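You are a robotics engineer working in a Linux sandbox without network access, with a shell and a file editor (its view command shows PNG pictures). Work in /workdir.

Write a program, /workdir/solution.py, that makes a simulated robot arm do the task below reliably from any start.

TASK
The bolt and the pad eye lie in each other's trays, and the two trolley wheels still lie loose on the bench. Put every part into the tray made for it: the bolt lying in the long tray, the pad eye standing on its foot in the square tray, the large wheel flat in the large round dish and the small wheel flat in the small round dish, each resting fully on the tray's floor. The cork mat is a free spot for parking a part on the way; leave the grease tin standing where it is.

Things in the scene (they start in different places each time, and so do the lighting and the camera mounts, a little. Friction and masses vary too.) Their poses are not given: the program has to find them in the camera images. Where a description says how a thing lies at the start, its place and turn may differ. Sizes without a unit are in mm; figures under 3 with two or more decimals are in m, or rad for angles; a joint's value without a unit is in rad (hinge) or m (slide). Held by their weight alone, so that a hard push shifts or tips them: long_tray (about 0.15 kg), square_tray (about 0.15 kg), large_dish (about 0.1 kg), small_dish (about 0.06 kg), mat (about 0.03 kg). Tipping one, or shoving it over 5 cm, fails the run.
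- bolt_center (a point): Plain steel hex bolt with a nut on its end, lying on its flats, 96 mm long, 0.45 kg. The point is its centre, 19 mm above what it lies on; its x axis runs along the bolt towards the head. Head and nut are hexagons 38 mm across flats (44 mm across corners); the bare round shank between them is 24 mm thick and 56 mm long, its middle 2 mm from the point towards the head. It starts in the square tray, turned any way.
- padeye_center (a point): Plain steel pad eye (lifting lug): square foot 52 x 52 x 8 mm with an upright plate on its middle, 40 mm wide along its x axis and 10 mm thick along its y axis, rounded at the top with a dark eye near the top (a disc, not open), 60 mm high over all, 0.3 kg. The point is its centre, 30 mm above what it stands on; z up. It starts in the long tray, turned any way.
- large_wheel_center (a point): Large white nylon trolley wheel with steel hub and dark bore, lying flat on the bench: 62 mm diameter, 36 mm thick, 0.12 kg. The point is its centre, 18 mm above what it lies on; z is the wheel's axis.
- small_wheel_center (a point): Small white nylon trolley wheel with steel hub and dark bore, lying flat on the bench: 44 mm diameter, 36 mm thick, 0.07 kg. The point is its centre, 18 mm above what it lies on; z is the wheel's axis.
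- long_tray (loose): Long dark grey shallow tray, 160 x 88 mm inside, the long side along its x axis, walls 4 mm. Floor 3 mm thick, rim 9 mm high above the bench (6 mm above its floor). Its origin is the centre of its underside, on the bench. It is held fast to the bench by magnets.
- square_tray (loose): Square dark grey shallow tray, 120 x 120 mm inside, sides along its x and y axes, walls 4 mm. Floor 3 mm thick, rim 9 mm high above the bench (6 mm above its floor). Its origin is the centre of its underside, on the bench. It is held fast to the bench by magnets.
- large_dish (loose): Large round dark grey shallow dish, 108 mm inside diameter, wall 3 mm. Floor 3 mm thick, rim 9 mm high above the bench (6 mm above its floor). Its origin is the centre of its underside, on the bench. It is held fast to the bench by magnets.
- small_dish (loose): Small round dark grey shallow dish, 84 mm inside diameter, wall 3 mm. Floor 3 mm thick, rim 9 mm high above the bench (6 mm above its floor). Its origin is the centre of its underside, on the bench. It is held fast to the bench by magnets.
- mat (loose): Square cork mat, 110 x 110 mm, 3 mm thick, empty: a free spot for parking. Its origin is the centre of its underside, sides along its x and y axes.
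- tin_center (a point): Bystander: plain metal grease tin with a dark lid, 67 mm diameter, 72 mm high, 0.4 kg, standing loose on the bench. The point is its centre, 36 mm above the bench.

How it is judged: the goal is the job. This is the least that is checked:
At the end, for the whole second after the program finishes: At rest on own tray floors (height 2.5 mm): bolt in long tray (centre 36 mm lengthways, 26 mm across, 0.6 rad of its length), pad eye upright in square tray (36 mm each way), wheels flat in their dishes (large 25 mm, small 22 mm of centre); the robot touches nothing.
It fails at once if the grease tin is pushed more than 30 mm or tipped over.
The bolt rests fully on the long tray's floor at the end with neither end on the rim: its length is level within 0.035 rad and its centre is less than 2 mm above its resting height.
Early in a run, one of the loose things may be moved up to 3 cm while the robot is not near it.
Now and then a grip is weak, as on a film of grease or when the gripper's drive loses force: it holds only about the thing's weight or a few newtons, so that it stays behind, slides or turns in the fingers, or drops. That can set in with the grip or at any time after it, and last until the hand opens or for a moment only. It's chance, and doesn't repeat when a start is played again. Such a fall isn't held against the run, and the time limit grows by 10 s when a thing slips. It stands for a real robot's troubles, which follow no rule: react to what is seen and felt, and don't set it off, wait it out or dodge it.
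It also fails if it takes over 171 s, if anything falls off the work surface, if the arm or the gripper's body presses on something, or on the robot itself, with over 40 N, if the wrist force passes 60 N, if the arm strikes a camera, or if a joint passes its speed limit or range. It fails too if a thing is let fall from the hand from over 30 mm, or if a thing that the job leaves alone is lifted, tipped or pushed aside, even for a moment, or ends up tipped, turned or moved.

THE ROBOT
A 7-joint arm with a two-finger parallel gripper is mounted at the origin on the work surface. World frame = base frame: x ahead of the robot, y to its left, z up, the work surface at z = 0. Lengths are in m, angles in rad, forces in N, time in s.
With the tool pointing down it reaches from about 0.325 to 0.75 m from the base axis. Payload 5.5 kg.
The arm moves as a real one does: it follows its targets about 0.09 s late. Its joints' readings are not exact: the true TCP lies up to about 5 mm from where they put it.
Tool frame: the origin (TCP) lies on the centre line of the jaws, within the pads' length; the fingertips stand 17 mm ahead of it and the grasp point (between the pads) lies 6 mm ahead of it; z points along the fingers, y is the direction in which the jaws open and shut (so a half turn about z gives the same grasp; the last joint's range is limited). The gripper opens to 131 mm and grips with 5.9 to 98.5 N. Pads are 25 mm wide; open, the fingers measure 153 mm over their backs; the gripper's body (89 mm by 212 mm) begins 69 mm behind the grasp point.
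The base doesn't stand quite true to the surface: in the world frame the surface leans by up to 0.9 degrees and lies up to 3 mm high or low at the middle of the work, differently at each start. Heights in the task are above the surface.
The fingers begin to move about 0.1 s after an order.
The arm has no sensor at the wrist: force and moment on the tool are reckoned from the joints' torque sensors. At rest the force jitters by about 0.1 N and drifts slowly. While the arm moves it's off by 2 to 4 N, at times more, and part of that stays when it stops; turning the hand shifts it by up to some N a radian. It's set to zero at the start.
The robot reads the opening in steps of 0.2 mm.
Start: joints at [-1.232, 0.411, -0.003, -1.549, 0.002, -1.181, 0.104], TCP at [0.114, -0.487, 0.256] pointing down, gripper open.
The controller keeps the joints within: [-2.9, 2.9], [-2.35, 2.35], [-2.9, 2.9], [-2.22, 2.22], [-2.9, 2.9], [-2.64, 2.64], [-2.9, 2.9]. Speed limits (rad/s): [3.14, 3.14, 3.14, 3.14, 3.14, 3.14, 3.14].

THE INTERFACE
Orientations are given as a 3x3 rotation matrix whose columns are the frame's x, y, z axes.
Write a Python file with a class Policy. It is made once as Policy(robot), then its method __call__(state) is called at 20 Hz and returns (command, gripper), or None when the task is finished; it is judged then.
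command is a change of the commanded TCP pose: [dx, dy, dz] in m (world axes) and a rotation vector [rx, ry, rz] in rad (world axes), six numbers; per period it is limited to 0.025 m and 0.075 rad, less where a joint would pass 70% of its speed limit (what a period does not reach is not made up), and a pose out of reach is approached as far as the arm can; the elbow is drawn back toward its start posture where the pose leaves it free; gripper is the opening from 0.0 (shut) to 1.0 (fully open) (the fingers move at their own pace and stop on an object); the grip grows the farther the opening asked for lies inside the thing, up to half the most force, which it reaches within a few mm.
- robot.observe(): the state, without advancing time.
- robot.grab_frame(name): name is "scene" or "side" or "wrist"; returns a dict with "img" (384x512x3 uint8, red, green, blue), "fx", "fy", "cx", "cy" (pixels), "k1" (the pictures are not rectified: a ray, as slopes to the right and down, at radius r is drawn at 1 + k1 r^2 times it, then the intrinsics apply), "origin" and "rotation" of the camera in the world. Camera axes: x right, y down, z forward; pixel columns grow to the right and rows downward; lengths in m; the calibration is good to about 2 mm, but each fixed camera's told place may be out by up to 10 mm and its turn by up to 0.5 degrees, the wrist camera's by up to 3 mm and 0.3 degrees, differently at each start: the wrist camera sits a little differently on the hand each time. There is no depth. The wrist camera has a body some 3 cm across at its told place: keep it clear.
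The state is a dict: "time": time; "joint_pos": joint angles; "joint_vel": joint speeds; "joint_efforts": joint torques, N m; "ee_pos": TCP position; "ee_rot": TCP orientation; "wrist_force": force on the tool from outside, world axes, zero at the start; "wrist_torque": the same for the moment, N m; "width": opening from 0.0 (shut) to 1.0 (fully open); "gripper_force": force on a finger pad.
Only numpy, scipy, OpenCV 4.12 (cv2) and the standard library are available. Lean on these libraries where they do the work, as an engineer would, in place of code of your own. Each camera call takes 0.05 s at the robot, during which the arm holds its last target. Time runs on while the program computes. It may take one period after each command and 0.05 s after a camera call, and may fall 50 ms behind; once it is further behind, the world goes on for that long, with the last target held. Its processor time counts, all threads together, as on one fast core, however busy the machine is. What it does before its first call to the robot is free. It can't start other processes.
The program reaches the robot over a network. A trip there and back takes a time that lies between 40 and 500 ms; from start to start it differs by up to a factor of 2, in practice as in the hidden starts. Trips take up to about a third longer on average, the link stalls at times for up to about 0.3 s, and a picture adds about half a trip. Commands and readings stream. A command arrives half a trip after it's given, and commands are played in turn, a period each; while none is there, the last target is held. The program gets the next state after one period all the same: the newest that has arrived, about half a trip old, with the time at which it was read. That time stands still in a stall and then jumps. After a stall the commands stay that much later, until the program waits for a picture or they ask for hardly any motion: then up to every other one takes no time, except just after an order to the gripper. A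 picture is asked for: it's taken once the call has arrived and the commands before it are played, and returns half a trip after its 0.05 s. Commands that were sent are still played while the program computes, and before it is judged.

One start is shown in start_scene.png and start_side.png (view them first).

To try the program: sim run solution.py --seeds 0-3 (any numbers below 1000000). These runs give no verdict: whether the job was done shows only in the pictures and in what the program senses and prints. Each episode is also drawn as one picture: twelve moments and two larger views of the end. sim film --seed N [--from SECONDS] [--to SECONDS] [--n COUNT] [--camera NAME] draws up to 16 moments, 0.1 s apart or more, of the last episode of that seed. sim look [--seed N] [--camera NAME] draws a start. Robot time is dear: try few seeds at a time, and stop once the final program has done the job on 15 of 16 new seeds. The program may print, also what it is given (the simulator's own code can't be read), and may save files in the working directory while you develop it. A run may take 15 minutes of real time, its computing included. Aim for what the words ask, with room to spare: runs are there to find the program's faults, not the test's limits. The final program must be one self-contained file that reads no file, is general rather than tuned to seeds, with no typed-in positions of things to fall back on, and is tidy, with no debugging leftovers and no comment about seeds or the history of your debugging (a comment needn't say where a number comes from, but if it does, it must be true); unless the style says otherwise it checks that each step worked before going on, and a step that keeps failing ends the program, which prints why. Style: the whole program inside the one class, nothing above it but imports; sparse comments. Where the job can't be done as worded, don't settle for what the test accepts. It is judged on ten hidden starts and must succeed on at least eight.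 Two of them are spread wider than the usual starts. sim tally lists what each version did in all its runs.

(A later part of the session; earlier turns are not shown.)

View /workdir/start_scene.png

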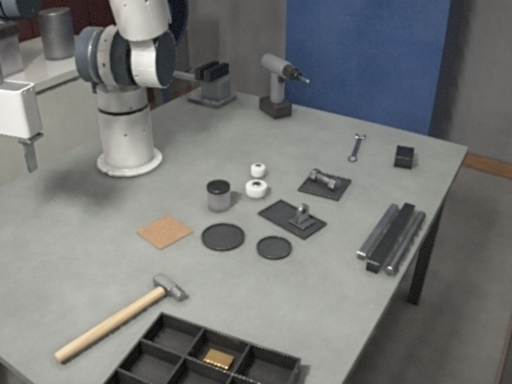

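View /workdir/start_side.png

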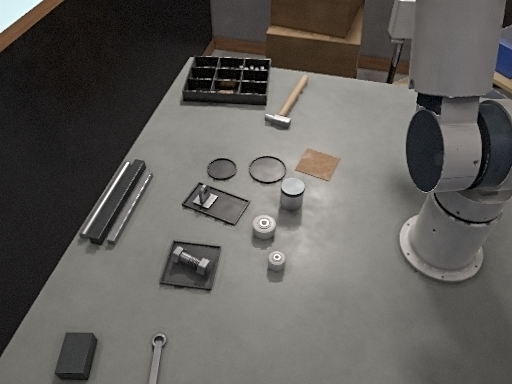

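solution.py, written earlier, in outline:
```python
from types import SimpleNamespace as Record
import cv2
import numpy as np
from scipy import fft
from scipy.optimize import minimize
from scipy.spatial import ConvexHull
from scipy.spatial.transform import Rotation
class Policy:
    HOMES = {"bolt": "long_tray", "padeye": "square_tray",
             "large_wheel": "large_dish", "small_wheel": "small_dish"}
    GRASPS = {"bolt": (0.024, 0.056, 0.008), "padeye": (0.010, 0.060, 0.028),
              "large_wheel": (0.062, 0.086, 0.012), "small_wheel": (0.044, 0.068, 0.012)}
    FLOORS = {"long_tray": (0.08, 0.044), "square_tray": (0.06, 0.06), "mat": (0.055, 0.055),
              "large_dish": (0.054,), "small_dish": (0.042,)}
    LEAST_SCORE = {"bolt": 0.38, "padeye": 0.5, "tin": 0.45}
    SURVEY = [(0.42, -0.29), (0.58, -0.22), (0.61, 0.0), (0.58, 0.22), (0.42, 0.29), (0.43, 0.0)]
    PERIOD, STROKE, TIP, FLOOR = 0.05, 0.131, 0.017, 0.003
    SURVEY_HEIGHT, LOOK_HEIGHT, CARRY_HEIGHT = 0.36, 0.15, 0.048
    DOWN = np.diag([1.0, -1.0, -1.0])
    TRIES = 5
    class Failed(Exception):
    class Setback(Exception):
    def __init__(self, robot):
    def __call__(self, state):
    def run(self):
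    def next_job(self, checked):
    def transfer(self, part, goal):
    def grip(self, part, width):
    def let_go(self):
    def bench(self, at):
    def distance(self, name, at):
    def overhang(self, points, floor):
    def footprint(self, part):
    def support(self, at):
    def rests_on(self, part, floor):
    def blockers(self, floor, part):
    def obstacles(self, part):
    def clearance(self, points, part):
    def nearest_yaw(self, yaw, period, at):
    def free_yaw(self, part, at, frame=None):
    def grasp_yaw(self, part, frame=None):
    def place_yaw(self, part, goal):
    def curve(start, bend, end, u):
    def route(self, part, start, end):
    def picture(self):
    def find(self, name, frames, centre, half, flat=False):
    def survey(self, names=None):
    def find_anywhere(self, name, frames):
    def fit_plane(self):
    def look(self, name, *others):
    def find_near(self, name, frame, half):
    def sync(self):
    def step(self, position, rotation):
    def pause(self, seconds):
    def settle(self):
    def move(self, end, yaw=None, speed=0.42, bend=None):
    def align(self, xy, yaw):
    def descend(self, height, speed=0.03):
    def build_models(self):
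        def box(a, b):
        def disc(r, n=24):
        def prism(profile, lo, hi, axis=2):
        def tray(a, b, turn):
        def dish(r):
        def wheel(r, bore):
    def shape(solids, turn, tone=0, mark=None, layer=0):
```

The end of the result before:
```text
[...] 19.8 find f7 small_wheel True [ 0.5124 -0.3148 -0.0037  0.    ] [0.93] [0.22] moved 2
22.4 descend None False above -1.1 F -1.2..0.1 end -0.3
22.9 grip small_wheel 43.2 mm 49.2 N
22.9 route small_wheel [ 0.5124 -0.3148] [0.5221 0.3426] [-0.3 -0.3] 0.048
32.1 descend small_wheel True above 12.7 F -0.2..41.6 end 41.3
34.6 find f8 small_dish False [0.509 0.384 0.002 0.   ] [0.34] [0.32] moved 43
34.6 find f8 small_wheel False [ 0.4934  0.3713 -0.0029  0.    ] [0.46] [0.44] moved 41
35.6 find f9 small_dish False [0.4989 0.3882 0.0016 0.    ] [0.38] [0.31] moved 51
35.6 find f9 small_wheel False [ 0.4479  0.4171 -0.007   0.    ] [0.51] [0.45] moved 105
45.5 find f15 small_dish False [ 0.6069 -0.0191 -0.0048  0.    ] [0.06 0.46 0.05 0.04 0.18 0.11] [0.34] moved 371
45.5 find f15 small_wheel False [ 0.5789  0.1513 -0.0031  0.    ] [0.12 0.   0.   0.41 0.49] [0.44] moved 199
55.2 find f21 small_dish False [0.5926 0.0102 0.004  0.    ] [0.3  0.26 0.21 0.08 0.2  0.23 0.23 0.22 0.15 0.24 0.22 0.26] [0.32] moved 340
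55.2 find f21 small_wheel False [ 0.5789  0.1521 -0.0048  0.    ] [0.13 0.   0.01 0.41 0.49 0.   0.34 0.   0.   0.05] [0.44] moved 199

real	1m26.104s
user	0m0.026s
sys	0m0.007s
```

View /workdir/pics/film_8_1.png

```bash
cd /workdir; cat > dev/tr.py <<'E'
import sys,pickle,numpy as np
np.set_printoptions(precision=4,suppress=True,linewidth=200)
fr,log,ev=pickle.load(open(sys.argv[1],'rb'));a,b=map(float,sys.argv[2:4]);k=int(sys.argv[4]) if len(sys.argv)>4 else 1
for s,p,o,h in log[::k]:
    if a<=s['time']<=b: print('%.2f'%s['time'],s['ee_pos'],p,s['wrist_force'].round(1),'w %.1f/%.1f g %.1f'%(s['width']*131,o*1000,s['gripper_force']),h)
E
cat > dev/fr.py <<'E'
import sys,pickle,numpy as np,cv2
sys.path.insert(0,'.')
from solution import Policy
P=Policy(None)
fr=pickle.load(open(sys.argv[1],'rb'))[0];ims=[]
for i in sys.argv[2:]:
    f=fr[int(i)];im=f['img'][...,::-1].copy()
    for n,(p,ok) in f['found'].items():
        pt=P.outline(P.models[n],p,f['origin'],0)[0]
        for a,b in zip(*P.pixels(f,pt@P.spin(p[3]).T+p[:3])): cv2.circle(im,(int(a+.5),int(b+.5)),0,(0,255,0) if ok else (0,0,255),-1)
    cv2.putText(im,'%s t=%.1f'%(i,f['st']['time']),(5,20),0,.6,(0,255,255));ims.append(im[:310])
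while len(ims)%3: ims.append(ims[0]*0)
cv2.imwrite('v.png',np.vstack([np.hstack(ims[i:i+3]) for i in range(0,len(ims),3)]))
E
python3 dev/tr.py data/r213663173.pkl 22 34; python3 dev/fr.py data/r213663173.pkl 6 7 8 9 10 11
```

View /workdir/v.png

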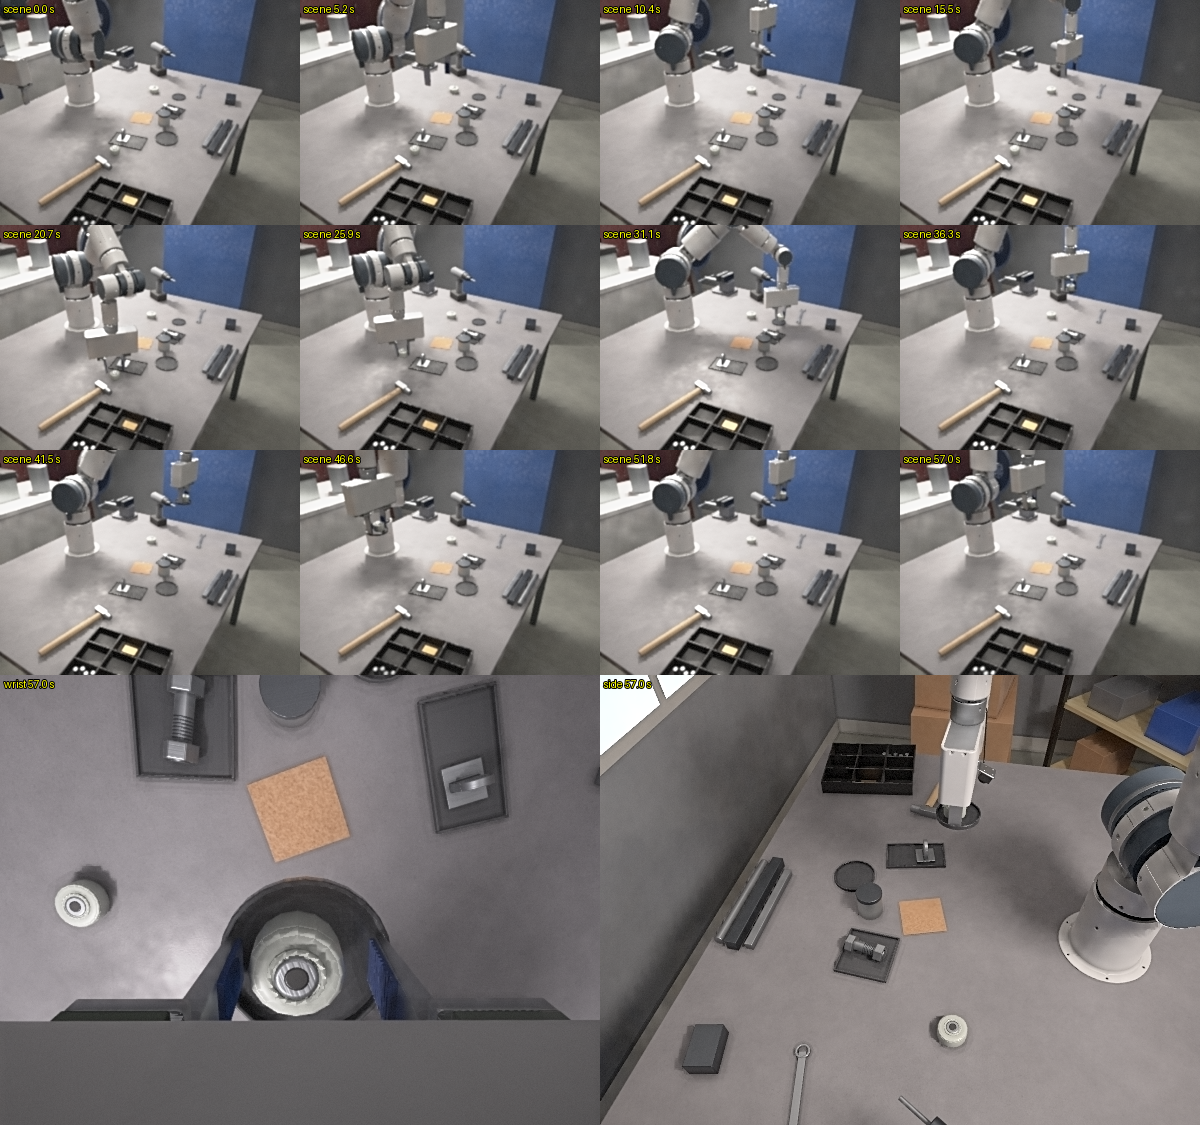

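```text
22.03 [ 0.513  -0.3151  0.0314] [ 0.5127 -0.3151  0.0265] [2.1 2.9 0.1] w 68.0/68.0 g 0.0 None
22.08 [ 0.513  -0.3151  0.0299] [ 0.5127 -0.3151  0.0265] [2.3 2.9 0.4] w 68.0/68.0 g 0.0 None
22.13 [ 0.513  -0.3151  0.0284] [ 0.5127 -0.3151  0.0265] [2.  2.9 0.2] w 68.0/68.0 g 0.0 None
22.18 [ 0.513  -0.3151  0.0269] [ 0.5127 -0.3151  0.0265] [2.2 3.1 0.2] w 68.0/68.0 g 0.0 None
22.23 [ 0.5126 -0.3148  0.0259] [ 0.5127 -0.3151  0.0265] [ 2.2  2.9 -0.2] w 68.0/68.0 g 0.0 None
22.28 [ 0.5126 -0.3148  0.0257] [ 0.5127 -0.3151  0.0265] [2.1 2.8 0.3] w 68.0/68.0 g 0.0 None
22.33 [ 0.5128 -0.3151  0.0259] [ 0.5127 -0.3151  0.0265] [2.4 2.8 0.7] w 68.0/68.0 g 0.0 None
22.38 [ 0.5129 -0.3151  0.0257] [ 0.5129 -0.3151  0.0257] [2.4 2.8 0.5] w 68.0/36.0 g 0.0 None
22.43 [ 0.5126 -0.315   0.0255] [ 0.5129 -0.3151  0.0257] [2.  3.  0.3] w 68.0/36.0 g 0.0 None
22.48 [ 0.5126 -0.3149  0.0254] [ 0.5129 -0.3151  0.0257] [2.2 2.9 0.5] w 68.0/36.0 g 0.0 None
22.53 [ 0.5125 -0.3149  0.0253] [ 0.5129 -0.3151  0.0257] [2.1 2.9 0.5] w 68.0/36.0 g 0.0 None
22.58 [ 0.5124 -0.3148  0.0252] [ 0.5129 -0.3151  0.0257] [2.  3.  0.5] w 67.6/36.0 g 0.0 None
22.63 [ 0.5124 -0.3148  0.0251] [ 0.5129 -0.3151  0.0257] [1.9 3.1 0.5] w 61.6/36.0 g 0.0 None
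22.68 [ 0.5124 -0.3148  0.025 ] [ 0.5129 -0.3151  0.0257] [2.1 3.  0.6] w 51.7/36.0 g 0.0 None
22.73 [ 0.5124 -0.3148  0.0249] [ 0.5129 -0.3151  0.0257] [1.9 3.4 2. ] w 43.2/36.0 g 49.4 None
22.77 [ 0.5124 -0.3149  0.0249] [ 0.5129 -0.3151  0.0257] [2.3 3.3 2.1] w 43.2/36.0 g 49.2 None
22.83 [ 0.5124 -0.3149  0.0249] [ 0.5129 -0.3151  0.0257] [2.2 3.6 3.9] w 43.2/36.0 g 49.2 None
22.88 [ 0.5124 -0.3149  0.0249] [ 0.5129 -0.3151  0.0257] [2.1 3.9 5.5] w 43.2/36.0 g 49.2 None
22.93 [ 0.5124 -0.3149  0.0249] [ 0.5124 -0.3149  0.0262] [2.1 4.2 7. ] w 43.2/36.0 g 49.2 small_wheel
22.98 [ 0.5124 -0.3149  0.0249] [ 0.5124 -0.3149  0.0299] [1.9 4.5 8.5] w 43.2/36.0 g 49.2 small_wheel
23.03 [ 0.5124 -0.3149  0.0249] [ 0.5124 -0.3149  0.0352] [1.7 4.7 9.4] w 43.2/36.0 g 49.2 small_wheel
23.08 [ 0.5124 -0.3149  0.0249] [ 0.5124 -0.3149  0.0418] [2.1 3.9 5.8] w 43.2/36.0 g 49.2 small_wheel
23.13 [ 0.5123 -0.3147  0.025 ] [ 0.5124 -0.3149  0.0489] [ 2.1  3.1 -0.7] w 43.2/36.0 g 49.2 small_wheel
23.18 [ 0.5122 -0.3143  0.0264] [ 0.5124 -0.3149  0.056 ] [ 2.3  3.5 -2.1] w 43.2/36.0 g 49.2 small_wheel
23.23 [ 0.5115 -0.3139  0.0306] [ 0.5124 -0.3149  0.0625] [ 3.   3.2 -1.8] w 43.2/36.0 g 49.2 small_wheel
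23.28 [ 0.5106 -0.3136  0.0368] [ 0.5124 -0.3149  0.0679] [ 2.8  3.4 -0.7] w 43.2/36.0 g 49.2 small_wheel
23.33 [ 0.5098 -0.3135  0.0441] [ 0.5124 -0.3148  0.0715] [ 1.3  3.3 -1.1] w 43.2/36.0 g 49.2 small_wheel
23.38 [ 0.5104 -0.314   0.0522] [ 0.5124 -0.3148  0.0729] [ 2.2  3.1 -0.8] w 43.2/36.0 g 49.2 small_wheel
23.43 [ 0.5117 -0.3148  0.0604] [ 0.5124 -0.3148  0.0729] [ 3.2  3.4 -0.4] w 43.2/36.0 g 49.2 small_wheel
23.48 [ 0.5128 -0.3153  0.0673] [ 0.5124 -0.3148  0.0729] [2.4 3.5 0.8] w 43.2/36.0 g 49.2 small_wheel
23.53 [ 0.5134 -0.3156  0.0724] [ 0.5124 -0.3148  0.0729] [2.7 4.  0.4] w 43.2/36.0 g 49.2 small_wheel
23.58 [ 0.5137 -0.3156  0.0751] [ 0.5124 -0.3148  0.0729] [2.6 4.1 0.6] w 43.2/36.0 g 49.2 small_wheel
23.63 [ 0.5135 -0.3153  0.0754] [ 0.5124 -0.3148  0.0729] [ 2.7  4.  -0.1] w 43.2/36.0 g 49.2 small_wheel
23.68 [ 0.5129 -0.3149  0.0747] [ 0.5124 -0.3148  0.0729] [ 2.5  4.2 -1.6] w 43.2/36.0 g 49.2 small_wheel
23.73 [ 0.513  -0.315   0.0748] [ 0.5129 -0.3149  0.0748] [ 2.4  4.1 -1.3] w 43.2/36.0 g 49.2 small_wheel
23.78 [ 0.5134 -0.3153  0.0752] [ 0.5125 -0.3149  0.0748] [ 3.2  3.6 -0.4] w 43.2/36.0 g 49.2 small_wheel
23.83 [ 0.5131 -0.3152  0.0749] [ 0.5119 -0.3148  0.0748] [ 2.9  3.6 -0.9] w 43.2/36.0 g 49.2 small_wheel
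23.88 [ 0.5131 -0.3151  0.0747] [ 0.5111 -0.3148  0.0748] [ 2.8  3.8 -1.3] w 43.2/36.0 g 49.2 small_wheel
23.93 [ 0.5134 -0.3153  0.075 ] [ 0.51   -0.3146  0.0748] [ 3.3  3.6 -0.8] w 43.2/36.0 g 49.2 small_wheel
23.98 [ 0.5133 -0.3154  0.0749] [ 0.5087 -0.3145  0.0748] [ 3.1  3.9 -0.9] w 43.2/36.0 g 49.2 small_wheel
24.03 [ 0.5131 -0.3154  0.0747] [ 0.5072 -0.3143  0.0748] [ 2.9  3.9 -1.3] w 43.2/36.0 g 49.2 small_wheel
24.08 [ 0.5125 -0.3155  0.0747] [ 0.5055 -0.3141  0.0748] [ 3.5  3.  -0.8] w 43.2/36.0 g 49.2 small_wheel
24.13 [ 0.5109 -0.3149  0.0739] [ 0.5037 -0.3139  0.0748] [ 2.5  3.6 -1.1] w 43.2/36.0 g 49.2 small_wheel
24.18 [ 0.5094 -0.3143  0.0732] [ 0.5016 -0.3136  0.0748] [ 2.4  3.9 -0.6] w 43.2/36.0 g 49.2 small_wheel
24.23 [ 0.5082 -0.314   0.0733] [ 0.4993 -0.3133  0.0748] [ 2.5  3.8 -0.5] w 43.2/36.0 g 49.2 small_wheel
24.28 [ 0.5071 -0.3136  0.0735] [ 0.4969 -0.3129  0.0748] [ 2.6  3.7 -0.3] w 43.2/36.0 g 49.2 small_wheel
24.33 [ 0.5057 -0.3132  0.0737] [ 0.4943 -0.3124  0.0748] [ 2.5  3.7 -0.3] w 43.2/36.0 g 49.2 small_wheel
24.38 [ 0.5043 -0.3125  0.0738] [ 0.4916 -0.3119  0.0748] [ 2.5  4.2 -0.7] w 43.2/36.0 g 49.2 small_wheel
24.43 [ 0.5022 -0.3118  0.0738] [ 0.4887 -0.3114  0.0748] [ 2.1  4.2 -0.8] w 43.2/36.0 g 49.2 small_wheel
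24.48 [ 0.4995 -0.3117  0.0739] [ 0.4857 -0.3107  0.0748] [ 2.5  4.1 -1. ] w 43.2/36.0 g 49.2 small_wheel
24.53 [ 0.4964 -0.312   0.0741] [ 0.4825 -0.31    0.0748] [ 2.4  3.8 -0.7] w 43.2/36.0 g 49.2 small_wheel
24.58 [ 0.4933 -0.312   0.0742] [ 0.4793 -0.3092  0.0748] [ 2.8  3.7 -1. ] w 43.2/36.0 g 49.2 small_wheel
24.63 [ 0.4904 -0.3116  0.0743] [ 0.4759 -0.3084  0.0748] [ 3.1  3.5 -0.9] w 43.2/36.0 g 49.2 small_wheel
24.68 [ 0.4874 -0.311   0.0743] [ 0.4725 -0.3074  0.0748] [ 2.9  4.  -0.5] w 43.2/36.0 g 49.2 small_wheel
24.73 [ 0.4842 -0.3103  0.0743] [ 0.4689 -0.3063  0.0748] [ 2.5  3.7 -0.5] w 43.2/36.0 g 49.2 small_wheel
24.78 [ 0.481  -0.3096  0.0743] [ 0.4653 -0.3052  0.0748] [ 2.3  3.9 -0.6] w 43.2/36.0 g 49.2 small_wheel
24.83 [ 0.4776 -0.3088  0.0743] [ 0.4617 -0.3039  0.0748] [ 2.4  3.3 -0.7] w 43.2/36.0 g 49.2 small_wheel
24.88 [ 0.4741 -0.3081  0.0744] [ 0.458  -0.3025  0.0748] [ 2.8  2.8 -0.1] w 43.2/36.0 g 49.2 small_wheel
24.93 [ 0.4705 -0.3072  0.0744] [ 0.4542 -0.301   0.0748] [ 3.2  3.3 -0.8] w 43.2/36.0 g 49.2 small_wheel
24.98 [ 0.4667 -0.3064  0.0744] [ 0.4504 -0.2993  0.0748] [ 2.9  3.1 -0.8] w 43.2/36.0 g 49.2 small_wheel
25.03 [ 0.4629 -0.3055  0.0744] [ 0.4466 -0.2975  0.0748] [ 3.2  3.  -0.8] w 43.2/36.0 g 49.2 small_wheel
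25.08 [ 0.4589 -0.3045  0.0744] [ 0.4428 -0.2956  0.0748] [ 3.3  3.6 -0.8] w 43.2/36.0 g 49.2 small_wheel
25.13 [ 0.4549 -0.3035  0.0744] [ 0.439  -0.2935  0.0748] [ 3.2  3.4 -0.5] w 43.2/36.0 g 49.2 small_wheel
25.18 [ 0.4509 -0.3021  0.0744] [ 0.4352 -0.2913  0.0748] [2.9 3.2 0.2] w 43.2/36.0 g 49.2 small_wheel
25.23 [ 0.4473 -0.3001  0.0744] [ 0.4315 -0.2889  0.0748] [2.5 3.8 0.2] w 43.2/36.0 g 49.2 small_wheel
25.28 [ 0.4439 -0.2978  0.0744] [ 0.4277 -0.2864  0.0748] [3.  4.1 0. ] w 43.2/36.0 g 49.2 small_wheel
25.33 [ 0.4403 -0.2955  0.0744] [ 0.424  -0.2837  0.0748] [ 2.8  3.9 -0.5] w 43.2/36.0 g 49.2 small_wheel
25.38 [ 0.4367 -0.2931  0.0744] [ 0.4204 -0.2808  0.0747] [ 2.4  3.6 -0.9] w 43.2/36.0 g 49.2 small_wheel
25.43 [ 0.433  -0.2906  0.0744] [ 0.4168 -0.2778  0.0747] [ 2.6  3.4 -0.3] w 43.2/36.0 g 49.2 small_wheel
25.48 [ 0.4293 -0.288   0.0744] [ 0.4132 -0.2745  0.0747] [ 2.5  3.7 -0.7] w 43.2/36.0 g 49.2 small_wheel
25.52 [ 0.4263 -0.2858  0.0744] [ 0.4098 -0.2711  0.0747] [ 2.7  3.2 -0.9] w 43.2/36.0 g 49.2 small_wheel
25.58 [ 0.422  -0.2824  0.0744] [ 0.4064 -0.2675  0.0747] [ 3.   3.6 -0.9] w 43.2/36.0 g 49.2 small_wheel
25.63 [ 0.4185 -0.2794  0.0744] [ 0.4032 -0.2637  0.0747] [ 2.6  2.8 -1.1] w 43.2/36.0 g 49.2 small_wheel
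25.68 [ 0.4155 -0.2768  0.0744] [ 0.4    -0.2597  0.0747] [ 3.1  3.5 -0.9] w 43.2/36.0 g 49.2 small_wheel
25.73 [ 0.4115 -0.2729  0.0744] [ 0.397  -0.2555  0.0747] [ 3.5  3.2 -0.5] w 43.2/36.0 g 49.2 small_wheel
25.78 [ 0.4081 -0.2693  0.0744] [ 0.394  -0.2511  0.0747] [ 3.2  3.6 -0.5] w 43.2/36.0 g 49.2 small_wheel
25.83 [ 0.4048 -0.2656  0.0744] [ 0.3912 -0.2465  0.0747] [ 2.8  4.  -0.6] w 43.2/36.0 g 49.2 small_wheel
25.88 [ 0.4016 -0.2617  0.0744] [ 0.3885 -0.2417  0.0747] [ 2.1  3.9 -1. ] w 43.2/36.0 g 49.2 small_wheel
25.93 [ 0.3985 -0.2576  0.0744] [ 0.386  -0.2367  0.0747] [ 2.8  3.8 -0.9] w 43.2/36.0 g 49.2 small_wheel
25.98 [ 0.3955 -0.2533  0.0744] [ 0.3836 -0.2314  0.0747] [ 3.5  2.9 -0.5] w 43.2/36.0 g 49.2 small_wheel
26.03 [ 0.3927 -0.2488  0.0744] [ 0.3813 -0.226   0.0747] [ 3.1  2.1 -0.9] w 43.2/36.0 g 49.2 small_wheel
26.08 [ 0.3899 -0.244   0.0744] [ 0.3792 -0.2203  0.0747] [ 2.6  1.9 -1. ] w 43.2/36.0 g 49.2 small_wheel
26.13 [ 0.3873 -0.2391  0.0744] [ 0.3773 -0.2145  0.0747] [ 1.5  2.3 -1.6] w 43.2/36.0 g 49.2 small_wheel
26.18 [ 0.3849 -0.234   0.0743] [ 0.3755 -0.2084  0.0747] [ 1.7  3.2 -1.6] w 43.2/36.0 g 49.2 small_wheel
26.23 [ 0.3825 -0.2286  0.0743] [ 0.3739 -0.2021  0.0747] [ 2.4  3.4 -1.8] w 43.2/36.0 g 49.2 small_wheel
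26.28 [ 0.3804 -0.223   0.0743] [ 0.3724 -0.1956  0.0747] [ 2.5  2.6 -1.3] w 43.2/36.0 g 49.2 small_wheel
26.33 [ 0.3784 -0.2173  0.0743] [ 0.3712 -0.1889  0.0747] [ 3.1  3.1 -1.2] w 43.2/36.0 g 49.2 small_wheel
26.38 [ 0.3765 -0.2113  0.0743] [ 0.3701 -0.182   0.0747] [ 2.6  3.  -1.2] w 43.2/36.0 g 49.2 small_wheel
26.43 [ 0.3748 -0.2051  0.0743] [ 0.3692 -0.1748  0.0747] [ 2.3  2.  -1.2] w 43.2/36.0 g 49.2 small_wheel
26.48 [ 0.3733 -0.1987  0.0743] [ 0.3684 -0.1675  0.0746] [ 2.1  2.6 -1.5] w 43.2/36.0 g 49.2 small_wheel
26.52 [ 0.3722 -0.1932  0.0743] [ 0.3679 -0.16    0.0746] [ 2.6  2.3 -1.3] w 43.2/36.0 g 49.2 small_wheel
26.58 [ 0.3709 -0.1853  0.0744] [ 0.3676 -0.1522  0.0746] [ 2.4  2.4 -1.1] w 43.2/36.0 g 49.2 small_wheel
26.63 [ 0.3699 -0.1782  0.0744] [ 0.3674 -0.1443  0.0746] [ 2.1  2.8 -0.6] w 43.2/36.0 g 49.2 small_wheel
26.68 [ 0.3691 -0.171   0.0744] [ 0.3674 -0.1362  0.0746] [ 2.6  2.7 -0.4] w 43.2/36.0 g 49.2 small_wheel
26.73 [ 0.3685 -0.1636  0.0744] [ 0.3676 -0.1279  0.0746] [ 2.2  2.2 -0.4] w 43.2/36.0 g 49.2 small_wheel
26.78 [ 0.3681 -0.156   0.0745] [ 0.368  -0.1194  0.0746] [ 2.1  2.2 -0.1] w 43.2/36.0 g 49.2 small_wheel
26.82 [ 0.3679 -0.1495  0.0745] [ 0.3686 -0.1107  0.0746] [ 2.2  2.7 -0. ] w 43.2/36.0 g 49.2 small_wheel
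26.88 [ 0.3678 -0.1401  0.0745] [ 0.3694 -0.1018  0.0746] [ 2.7  2.7 -1.1] w 43.2/36.0 g 49.2 small_wheel
26.93 [ 0.3679 -0.1319  0.0745] [ 0.3703 -0.0928  0.0746] [ 2.3  2.5 -1.5] w 43.2/36.0 g 49.2 small_wheel
26.98 [ 0.3682 -0.1235  0.0745] [ 0.3715 -0.0837  0.0746] [ 1.5  2.9 -1.8] w 43.2/36.0 g 49.2 small_wheel
27.03 [ 0.3687 -0.1149  0.0746] [ 0.3728 -0.0743  0.0746] [ 2.1  3.6 -0.8] w 43.2/36.0 g 49.2 small_wheel
27.08 [ 0.3694 -0.1061  0.0746] [ 0.3743 -0.0649  0.0746] [ 2.4  2.7 -0.7] w 43.2/36.0 g 49.2 small_wheel
27.13 [ 0.3703 -0.0972  0.0746] [ 0.3759 -0.0553  0.0746] [ 2.5  1.9 -1.2] w 43.2/36.0 g 49.2 small_wheel
27.18 [ 0.3713 -0.0881  0.0746] [ 0.3778 -0.0455  0.0746] [ 1.9  2.2 -1.1] w 43.2/36.0 g 49.2 small_wheel
27.23 [ 0.3726 -0.0788  0.0746] [ 0.3798 -0.0357  0.0746] [ 2.3  2.6 -1.5] w 43.2/36.0 g 49.2 small_wheel
27.28 [ 0.374  -0.0694  0.0746] [ 0.3819 -0.0257  0.0746] [ 2.   2.8 -1.9] w 43.2/36.0 g 49.2 small_wheel
27.33 [ 0.3755 -0.0598  0.0748] [ 0.3842 -0.0156  0.0746] [ 2.6  2.9 -1.2] w 43.2/36.0 g 49.2 small_wheel
27.38 [ 0.3767 -0.0501  0.0749] [ 0.3867 -0.0055  0.0746] [ 2.   4.1 -1.6] w 43.2/36.0 g 49.2 small_wheel
27.43 [ 0.3775 -0.042   0.075 ] [0.3893 0.0048 0.0746] [ 2.   3.9 -1.1] w 43.2/36.0 g 49.2 small_wheel
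27.48 [ 0.3799 -0.0305  0.0755] [0.3921 0.0151 0.0746] [ 1.3  1.9 -1.4] w 43.2/36.0 g 49.2 small_wheel
27.53 [ 0.3831 -0.0204  0.0763] [0.395  0.0255 0.0745] [ 1.5  2.9 -0.6] w 43.2/36.0 g 49.2 small_wheel
27.58 [ 0.3857 -0.0102  0.0765] [0.398  0.0359 0.0745] [ 1.3  3.3 -0.4] w 43.2/36.0 g 49.2 small_wheel
27.63 [0.3882 0.     0.0765] [0.4012 0.0464 0.0745] [ 2.   2.9 -0.8] w 43.2/36.0 g 49.2 small_wheel
27.68 [0.3908 0.0104 0.0765] [0.4044 0.0569 0.0745] [ 2.1  2.5 -0.1] w 43.2/36.0 g 49.2 small_wheel
27.73 [0.393  0.019  0.0765] [0.4078 0.0674 0.0745] [2.3 3.4 0.1] w 43.2/36.0 g 49.2 small_wheel
27.78 [0.3963 0.031  0.0765] [0.4113 0.0779 0.0745] [1.9 3.5 0.1] w 43.2/36.0 g 49.2 small_wheel
27.82 [0.3988 0.0395 0.0765] [0.4148 0.0885 0.0745] [ 2.2  3.5 -0.5] w 43.2/36.0 g 49.2 small_wheel
27.88 [0.4018 0.0497 0.0766] [0.4185 0.099  0.0745] [ 2.5  4.  -1.1] w 43.2/36.0 g 49.2 small_wheel
27.93 [0.4055 0.0614 0.0767] [0.4222 0.1094 0.0745] [ 1.9  4.1 -1.3] w 43.2/36.0 g 49.2 small_wheel
27.98 [0.4087 0.0713 0.0768] [0.426  0.1198 0.0745] [ 2.1  4.1 -1. ] w 43.2/36.0 g 49.2 small_wheel
28.03 [0.4122 0.081  0.077 ] [0.4298 0.1302 0.0745] [ 2.6  2.9 -0.3] w 43.2/36.0 g 49.2 small_wheel
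28.08 [0.4159 0.0911 0.0771] [0.4337 0.1405 0.0745] [ 3.3  2.6 -0.8] w 43.2/36.0 g 49.2 small_wheel
28.13 [0.4196 0.1018 0.077 ] [0.4376 0.1507 0.0745] [ 2.9  3.4 -0.8] w 43.2/36.0 g 49.2 small_wheel
28.18 [0.4233 0.1123 0.077 ] [0.4415 0.1607 0.0745] [ 3.   3.6 -1.4] w 43.2/36.0 g 49.2 small_wheel
28.23 [0.4271 0.1227 0.0769] [0.4455 0.1707 0.0745] [ 3.4  2.7 -1.9] w 43.2/36.0 g 49.2 small_wheel
28.28 [0.431  0.133  0.0769] [0.4495 0.1805 0.0745] [ 2.9  2.7 -0.8] w 43.2/36.0 g 49.2 small_wheel
28.33 [0.4349 0.1432 0.0769] [0.4534 0.1902 0.0745] [ 2.8  2.6 -1.1] w 43.2/36.0 g 49.2 small_wheel
28.38 [0.4388 0.1533 0.0769] [0.4574 0.1998 0.0745] [ 2.9  1.7 -0.5] w 43.2/36.0 g 49.2 small_wheel
28.43 [0.4427 0.1633 0.0768] [0.4613 0.2091 0.0745] [ 1.7  2.  -0.8] w 43.2/36.0 g 49.2 small_wheel
28.48 [0.4467 0.1732 0.0768] [0.4652 0.2183 0.0745] [ 2.3  2.6 -0.1] w 43.2/36.0 g 49.2 small_wheel
28.53 [0.4506 0.1829 0.0768] [0.4691 0.2272 0.0745] [ 1.6  2.9 -1.1] w 43.2/36.0 g 49.2 small_wheel
28.58 [0.4546 0.1925 0.0767] [0.4729 0.236  0.0745] [ 2.2  2.9 -1. ] w 43.2/36.0 g 49.2 small_wheel
28.63 [0.4585 0.2019 0.0767] [0.4766 0.2445 0.0745] [ 2.   3.1 -1.5] w 43.2/36.0 g 49.2 small_wheel
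28.68 [0.4624 0.2112 0.0766] [0.4803 0.2527 0.0745] [ 1.9  3.5 -1.5] w 43.2/36.0 g 49.2 small_wheel
28.73 [0.4662 0.2202 0.0766] [0.4838 0.2607 0.0745] [ 2.3  3.7 -1.7] w 43.2/36.0 g 49.2 small_wheel
28.78 [0.47   0.229  0.0765] [0.4873 0.2684 0.0745] [ 3.1  2.8 -0.6] w 43.2/36.0 g 49.2 small_wheel
28.82 [0.4732 0.2362 0.0765] [0.4907 0.2758 0.0745] [ 2.3  3.3 -1.3] w 43.2/36.0 g 49.2 small_wheel
28.88 [0.4774 0.246  0.0764] [0.4939 0.2829 0.0745] [ 2.5  4.  -1.5] w 43.2/36.0 g 49.2 small_wheel
28.93 [0.481  0.2541 0.0763] [0.4971 0.2896 0.0745] [ 2.5  4.3 -2.1] w 43.2/36.0 g 49.2 small_wheel
28.98 [0.4845 0.2619 0.0763] [0.5    0.2961 0.0744] [ 2.9  3.8 -1.3] w 43.2/36.0 g 49.2 small_wheel
29.02 [0.4874 0.2682 0.0762] [0.5029 0.3021 0.0744] [ 2.9  4.4 -0.5] w 43.2/36.0 g 49.2 small_wheel
29.08 [0.4912 0.2767 0.0761] [0.5055 0.3078 0.0744] [ 3.3  4.4 -0.5] w 43.2/36.0 g 49.2 small_wheel
29.12 [0.4939 0.2825 0.0761] [0.5081 0.3131 0.0744] [ 3.4  5.  -1.7] w 43.2/36.0 g 49.2 small_wheel
29.18 [0.4974 0.2902 0.076 ] [0.5104 0.3181 0.0744] [ 2.9  4.4 -1.3] w 43.2/36.0 g 49.2 small_wheel
29.23 [0.5003 0.2964 0.0759] [0.5125 0.3226 0.0744] [ 2.8  3.8 -1.3] w 43.2/36.0 g 49.2 small_wheel
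29.28 [0.503  0.3023 0.0758] [0.5145 0.3266 0.0744] [ 2.2  4.1 -0.6] w 43.2/36.0 g 49.2 small_wheel
29.33 [0.5056 0.3078 0.0758] [0.5162 0.3303 0.0744] [ 1.3  3.3 -0.7] w 43.2/36.0 g 49.2 small_wheel
29.38 [0.508  0.3129 0.0757] [0.5178 0.3335 0.0744] [ 1.7  3.4 -0.3] w 43.2/36.0 g 49.2 small_wheel
29.43 [0.5102 0.3176 0.0756] [0.5191 0.3362 0.0744] [ 1.9  3.3 -0.9] w 43.2/36.0 g 49.2 small_wheel
29.48 [0.5124 0.322  0.0756] [0.5202 0.3385 0.0744] [ 2.2  3.7 -0.1] w 43.2/36.0 g 49.2 small_wheel
29.53 [0.5146 0.3264 0.0754] [0.521  0.3402 0.0744] [2.7 3.7 0.1] w 43.2/36.0 g 49.2 small_wheel
29.58 [0.5164 0.3305 0.075 ] [0.5216 0.3415 0.0744] [ 3.   3.6 -0.3] w 43.2/36.0 g 49.2 small_wheel
29.63 [0.5178 0.3339 0.0745] [0.522  0.3423 0.0744] [ 2.7  3.4 -0.2] w 43.2/36.0 g 49.2 small_wheel
29.68 [0.5189 0.3366 0.0741] [0.5221 0.3426 0.0744] [ 2.9  3.7 -0.4] w 43.2/36.0 g 49.2 small_wheel
29.73 [0.5199 0.3388 0.0739] [0.5221 0.3426 0.0744] [ 2.3  2.9 -0.7] w 43.2/36.0 g 49.2 small_wheel
29.78 [0.5206 0.3407 0.0738] [0.5221 0.3426 0.0744] [ 2.   3.2 -0.8] w 43.2/36.0 g 49.2 small_wheel
29.83 [0.5209 0.342  0.0737] [0.5221 0.3426 0.0744] [ 2.2  3.1 -0.8] w 43.2/36.0 g 49.2 small_wheel
29.88 [0.521  0.3429 0.0737] [0.5221 0.3426 0.0744] [ 2.2  3.  -1.1] w 43.2/36.0 g 49.2 small_wheel
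29.93 [0.5209 0.3435 0.0737] [0.5221 0.3426 0.0744] [ 2.1  2.9 -0.9] w 43.2/36.0 g 49.2 small_wheel
29.98 [0.5208 0.3439 0.0737] [0.5221 0.3426 0.0744] [ 2.1  3.  -0.8] w 43.2/36.0 g 49.2 small_wheel
30.03 [0.5209 0.344  0.0735] [0.5209 0.344  0.072 ] [ 1.9  3.  -0.9] w 43.2/36.0 g 49.2 small_wheel
30.08 [0.5212 0.3438 0.0735] [0.5209 0.344  0.0705] [ 1.8  2.8 -0.7] w 43.2/36.0 g 49.2 small_wheel
30.13 [0.5216 0.3435 0.0735] [0.5209 0.344  0.069 ] [ 1.9  2.9 -0.7] w 43.2/36.0 g 49.2 small_wheel
30.18 [0.522  0.3432 0.0734] [0.5209 0.344  0.0675] [ 1.9  3.1 -0.8] w 43.2/36.0 g 49.2 small_wheel
30.23 [0.5222 0.3431 0.0733] [0.5209 0.344  0.066 ] [ 2.   3.4 -1. ] w 43.2/36.0 g 49.2 small_wheel
30.28 [0.5227 0.3432 0.0732] [0.5209 0.344  0.0645] [ 1.5  3.2 -0.7] w 43.2/36.0 g 49.2 small_wheel
30.33 [0.5236 0.3436 0.0725] [0.5209 0.344  0.0635] [ 2.   3.8 -0.2] w 43.2/36.0 g 49.2 small_wheel
30.38 [0.5234 0.3434 0.0707] [0.5209 0.344  0.062 ] [ 2.2  4.  -0.3] w 43.2/36.0 g 49.2 small_wheel
30.43 [0.5228 0.343  0.0685] [0.5209 0.344  0.0605] [ 2.7  4.1 -1. ] w 43.2/36.0 g 49.2 small_wheel
30.48 [0.5224 0.3428 0.0664] [0.5209 0.344  0.059 ] [ 2.7  4.8 -0.9] w 43.2/36.0 g 49.2 small_wheel
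30.53 [0.5222 0.3426 0.0647] [0.5209 0.344  0.0575] [ 2.7  4.7 -0.9] w 43.2/36.0 g 49.2 small_wheel
30.58 [0.5223 0.3426 0.0633] [0.5209 0.344  0.056 ] [ 2.8  4.5 -0.8] w 43.2/36.0 g 49.2 small_wheel
30.63 [0.5224 0.3426 0.0619] [0.5209 0.344  0.0545] [ 2.7  4.4 -0.9] w 43.2/36.0 g 49.2 small_wheel
30.68 [0.5223 0.3426 0.0604] [0.5209 0.344  0.053 ] [ 2.6  4.7 -0.9] w 43.2/36.0 g 49.2 small_wheel
30.73 [0.5222 0.3425 0.0588] [0.5209 0.344  0.0515] [ 2.7  4.9 -1. ] w 43.2/36.0 g 49.2 small_wheel
30.78 [0.5222 0.3425 0.0572] [0.5209 0.344  0.05  ] [ 2.6  4.8 -0.8] w 43.2/36.0 g 49.2 small_wheel
30.83 [0.5222 0.3425 0.0556] [0.5209 0.344  0.0485] [ 3.   4.4 -0.4] w 43.2/36.0 g 49.2 small_wheel
30.88 [0.5222 0.3425 0.0541] [0.5209 0.344  0.047 ] [ 2.9  4.2 -0.6] w 43.2/36.0 g 49.2 small_wheel
30.93 [0.5221 0.3425 0.0526] [0.5209 0.344  0.0455] [ 3.   4.2 -0.8] w 43.2/36.0 g 49.2 small_wheel
30.98 [0.5221 0.3424 0.0511] [0.5209 0.344  0.044 ] [ 3.1  3.9 -0.5] w 43.2/36.0 g 49.2 small_wheel
31.03 [0.5221 0.3424 0.0495] [0.5209 0.344  0.0425] [ 2.8  3.7 -0.8] w 43.2/36.0 g 49.2 small_wheel
31.08 [0.5221 0.3424 0.048 ] [0.5209 0.344  0.041 ] [ 2.8  3.9 -1.1] w 43.2/36.0 g 49.2 small_wheel
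31.13 [0.5221 0.3424 0.0465] [0.5209 0.344  0.0395] [ 2.5  3.9 -0.8] w 43.2/36.0 g 49.2 small_wheel
31.18 [0.5221 0.3424 0.045 ] [0.5209 0.344  0.038 ] [ 2.4  4.  -0.8] w 43.2/36.0 g 49.2 small_wheel
31.23 [0.5221 0.3424 0.0435] [0.5209 0.344  0.0365] [ 2.4  3.8 -0.7] w 43.2/36.0 g 49.2 small_wheel
31.28 [0.5221 0.3424 0.042 ] [0.5209 0.344  0.035 ] [ 2.2  3.3 -0.6] w 43.2/36.0 g 49.2 small_wheel
31.33 [0.5221 0.3424 0.0405] [0.5209 0.344  0.0335] [ 2.1  3.2 -0.9] w 43.2/36.0 g 49.2 small_wheel
31.38 [0.5221 0.3424 0.0393] [0.5209 0.344  0.032 ] [ 2.4  3.1 -0.7] w 43.2/36.0 g 49.2 small_wheel
31.43 [0.5221 0.3424 0.0375] [0.5209 0.344  0.0305] [ 2.2  3.1 -0.4] w 43.2/36.0 g 49.2 small_wheel
31.48 [0.5221 0.3424 0.036 ] [0.5209 0.344  0.029 ] [ 2.2  2.8 -0.5] w 43.2/36.0 g 49.2 small_wheel
31.53 [0.5221 0.3424 0.0345] [0.5209 0.344  0.0275] [ 2.   2.7 -0.7] w 43.2/36.0 g 49.2 small_wheel
31.58 [0.5221 0.3424 0.033 ] [0.5209 0.344  0.026 ] [ 1.6  2.9 -0.3] w 43.2/36.0 g 49.2 small_wheel
31.63 [0.5221 0.3424 0.0315] [0.5209 0.344  0.0245] [ 1.6  3.1 -0.2] w 43.2/36.0 g 49.2 small_wheel
31.68 [0.5221 0.3424 0.03  ] [0.5209 0.344  0.023 ] [ 1.4  3.4 -0.8] w 43.2/36.0 g 49.2 small_wheel
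31.73 [0.5221 0.3424 0.0285] [0.5209 0.344  0.0215] [ 1.3  3.2 -0.6] w 43.2/36.0 g 49.2 small_wheel
31.78 [0.5222 0.3424 0.0273] [0.5209 0.344  0.0263] [-3.8  2.7 18.7] w 43.2/36.0 g 49.2 small_wheel
31.83 [0.523  0.3426 0.0272] [0.5209 0.344  0.0263] [-4.9  2.2 24.8] w 43.2/36.0 g 49.2 small_wheel
31.88 [0.5236 0.3427 0.0272] [0.5209 0.344  0.0263] [-7.6  2.  34.9] w 43.2/36.0 g 49.2 small_wheel
31.93 [0.5239 0.3428 0.0271] [0.5209 0.344  0.0263] [-8.6  1.7 40.7] w 43.2/36.0 g 49.2 small_wheel
31.98 [0.5239 0.3428 0.0271] [0.5209 0.344  0.0263] [-8.6  1.4 40.5] w 43.2/36.0 g 49.2 small_wheel
32.02 [0.5239 0.3428 0.0271] [0.5209 0.344  0.0263] [-8.2  1.7 40. ] w 43.2/36.0 g 49.2 small_wheel
32.08 [0.5239 0.3428 0.0271] [0.5209 0.344  0.0263] [-7.8  1.8 40.4] w 43.2/36.0 g 49.2 small_wheel
32.13 [0.5239 0.3428 0.0271] [0.5239 0.3428 0.0271] [-8.2  1.7 41.1] w 43.2/65.2 g 49.2 None
32.18 [0.5239 0.3428 0.0271] [0.5239 0.3428 0.0271] [-8.4  1.7 41.6] w 43.2/65.2 g 49.2 None
32.23 [0.5239 0.3428 0.0271] [0.5239 0.3428 0.0271] [-8.8  1.5 42.3] w 43.2/65.2 g 49.2 None
32.28 [0.5239 0.3428 0.0271] [0.5239 0.3428 0.0271] [-9.1  1.4 43. ] w 43.2/65.2 g 49.2 None
32.33 [0.5241 0.3429 0.027 ] [0.5239 0.3428 0.0271] [-4.7  0.3 19.1] w 43.6/65.2 g 9.4 None
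32.38 [0.5223 0.3424 0.0238] [0.5239 0.3428 0.0271] [ 3.2  5.8 -1.7] w 49.7/65.2 g 0.0 None
32.43 [0.5198 0.3408 0.0225] [0.5239 0.3428 0.0271] [-2.3  1.1 -1.1] w 58.7/65.2 g 0.0 None
32.48 [0.5217 0.3422 0.0243] [0.5239 0.3428 0.0271] [3.4 5.6 0.9] w 62.9/65.2 g 5.3 None
32.53 [0.5215 0.3419 0.0239] [0.5239 0.3428 0.0271] [ 0.9  5.5 11.5] w 64.2/65.2 g 21.1 None
32.58 [0.5215 0.3419 0.0239] [0.5239 0.3428 0.0271] [1.3 4.9 5.7] w 64.6/65.2 g 23.8 None
32.63 [0.5215 0.3419 0.0239] [0.5239 0.3428 0.0271] [0.6 4.7 8.5] w 64.6/65.2 g 24.8 None
32.68 [0.5215 0.3419 0.0239] [0.5239 0.3428 0.0271] [0.2 4.5 9. ] w 64.6/65.2 g 25.0 None
32.73 [0.5216 0.3419 0.0239] [0.5239 0.3428 0.0271] [-0.1  4.4  9.2] w 64.6/65.2 g 25.1 None
32.77 [0.5216 0.3419 0.0239] [0.5239 0.3428 0.0271] [-0.5  4.3  9.8] w 64.6/65.2 g 25.2 None
32.83 [0.5216 0.3419 0.0239] [0.5239 0.3428 0.0271] [-0.8  4.1 10.5] w 64.6/65.2 g 25.2 None
32.88 [0.5216 0.3419 0.0239] [0.5239 0.3428 0.0271] [-1.1  3.9 10.9] w 64.6/65.2 g 25.3 None
32.93 [0.5216 0.3419 0.0239] [0.5239 0.3428 0.0271] [-0.8  3.7  8.2] w 64.6/65.2 g 25.1 None
32.98 [0.5216 0.3419 0.0239] [0.5216 0.3419 0.0255] [-0.9  3.4  7.7] w 64.6/65.2 g 25.0 None
33.03 [0.5216 0.3419 0.0239] [0.5216 0.3419 0.0298] [-1.1  3.4  8. ] w 64.6/65.2 g 25.0 None
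33.08 [0.5216 0.3419 0.0239] [0.5216 0.3419 0.0364] [-0.7  3.7  7.8] w 64.6/65.2 g 25.0 None
33.13 [0.5216 0.3419 0.0239] [0.5216 0.3419 0.0449] [-0.2  3.6  6.5] w 64.6/65.2 g 24.9 None
33.18 [0.5215 0.3419 0.0241] [0.5216 0.3419 0.0548] [ 1.6  4.  -1.1] w 64.6/65.2 g 24.3 None
33.23 [0.5205 0.3415 0.0256] [0.5216 0.3419 0.0657] [ 1.  4. -3.] w 64.6/65.2 g 24.1 None
33.28 [0.5195 0.3407 0.0307] [0.5216 0.3419 0.077 ] [ 1.   3.4 -2.5] w 64.6/65.2 g 24.1 None
33.33 [0.5193 0.3402 0.0373] [0.5216 0.3419 0.0882] [ 1.7  3.7 -1.8] w 64.6/65.2 g 24.1 None
33.38 [0.5191 0.3393 0.0488] [0.5216 0.3419 0.0991] [ 1.1  1.8 -2.4] w 64.6/65.2 g 24.1 None
33.43 [0.52   0.3395 0.0602] [0.5216 0.3419 0.109 ] [ 1.5  3.8 -2.3] w 64.6/65.2 g 24.1 None
33.48 [0.5209 0.3397 0.0721] [0.5216 0.3419 0.1175] [ 0.8  3.9 -2. ] w 64.6/65.2 g 24.1 None
33.53 [0.5213 0.3398 0.0839] [0.5216 0.3419 0.1241] [ 1.   3.9 -1.3] w 64.6/65.2 g 24.1 None
33.58 [0.5217 0.3397 0.0952] [0.5216 0.3419 0.1285] [ 0.9  3.3 -1.1] w 64.6/65.2 g 24.1 None
33.63 [0.522  0.3398 0.1059] [0.5216 0.3419 0.13  ] [ 1.8  2.7 -0.6] w 64.6/65.2 g 24.1 None
33.68 [0.5222 0.34   0.1155] [0.5216 0.3419 0.1315] [ 2.1  3.  -1. ] w 64.6/131.0 g 24.1 None
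33.73 [0.5224 0.3402 0.1234] [0.5217 0.3421 0.1352] [ 2.3  3.2 -0.5] w 64.6/131.0 g 24.1 None
33.78 [0.5226 0.3406 0.1292] [0.5219 0.3422 0.14  ] [ 2.5  3.4 -0.2] w 64.6/131.0 g 24.1 None
33.83 [0.5228 0.3412 0.1325] [0.522  0.3424 0.1448] [ 2.4  4.  -0.4] w 64.6/131.0 g 24.1 None
33.88 [0.5222 0.3413 0.1337] [0.5221 0.3425 0.1485] [ 2.3  3.9 -1.9] w 64.8/131.0 g 43.2 None
33.93 [0.521  0.341  0.1348] [0.5221 0.3426 0.15  ] [ 1.7  3.4 -3. ] w 65.3/131.0 g 47.0 None
33.98 [0.5206 0.3409 0.1372] [0.5221 0.3426 0.15  ] [ 2.1  2.8 -3.3] w 65.5/131.0 g 46.9 None
```

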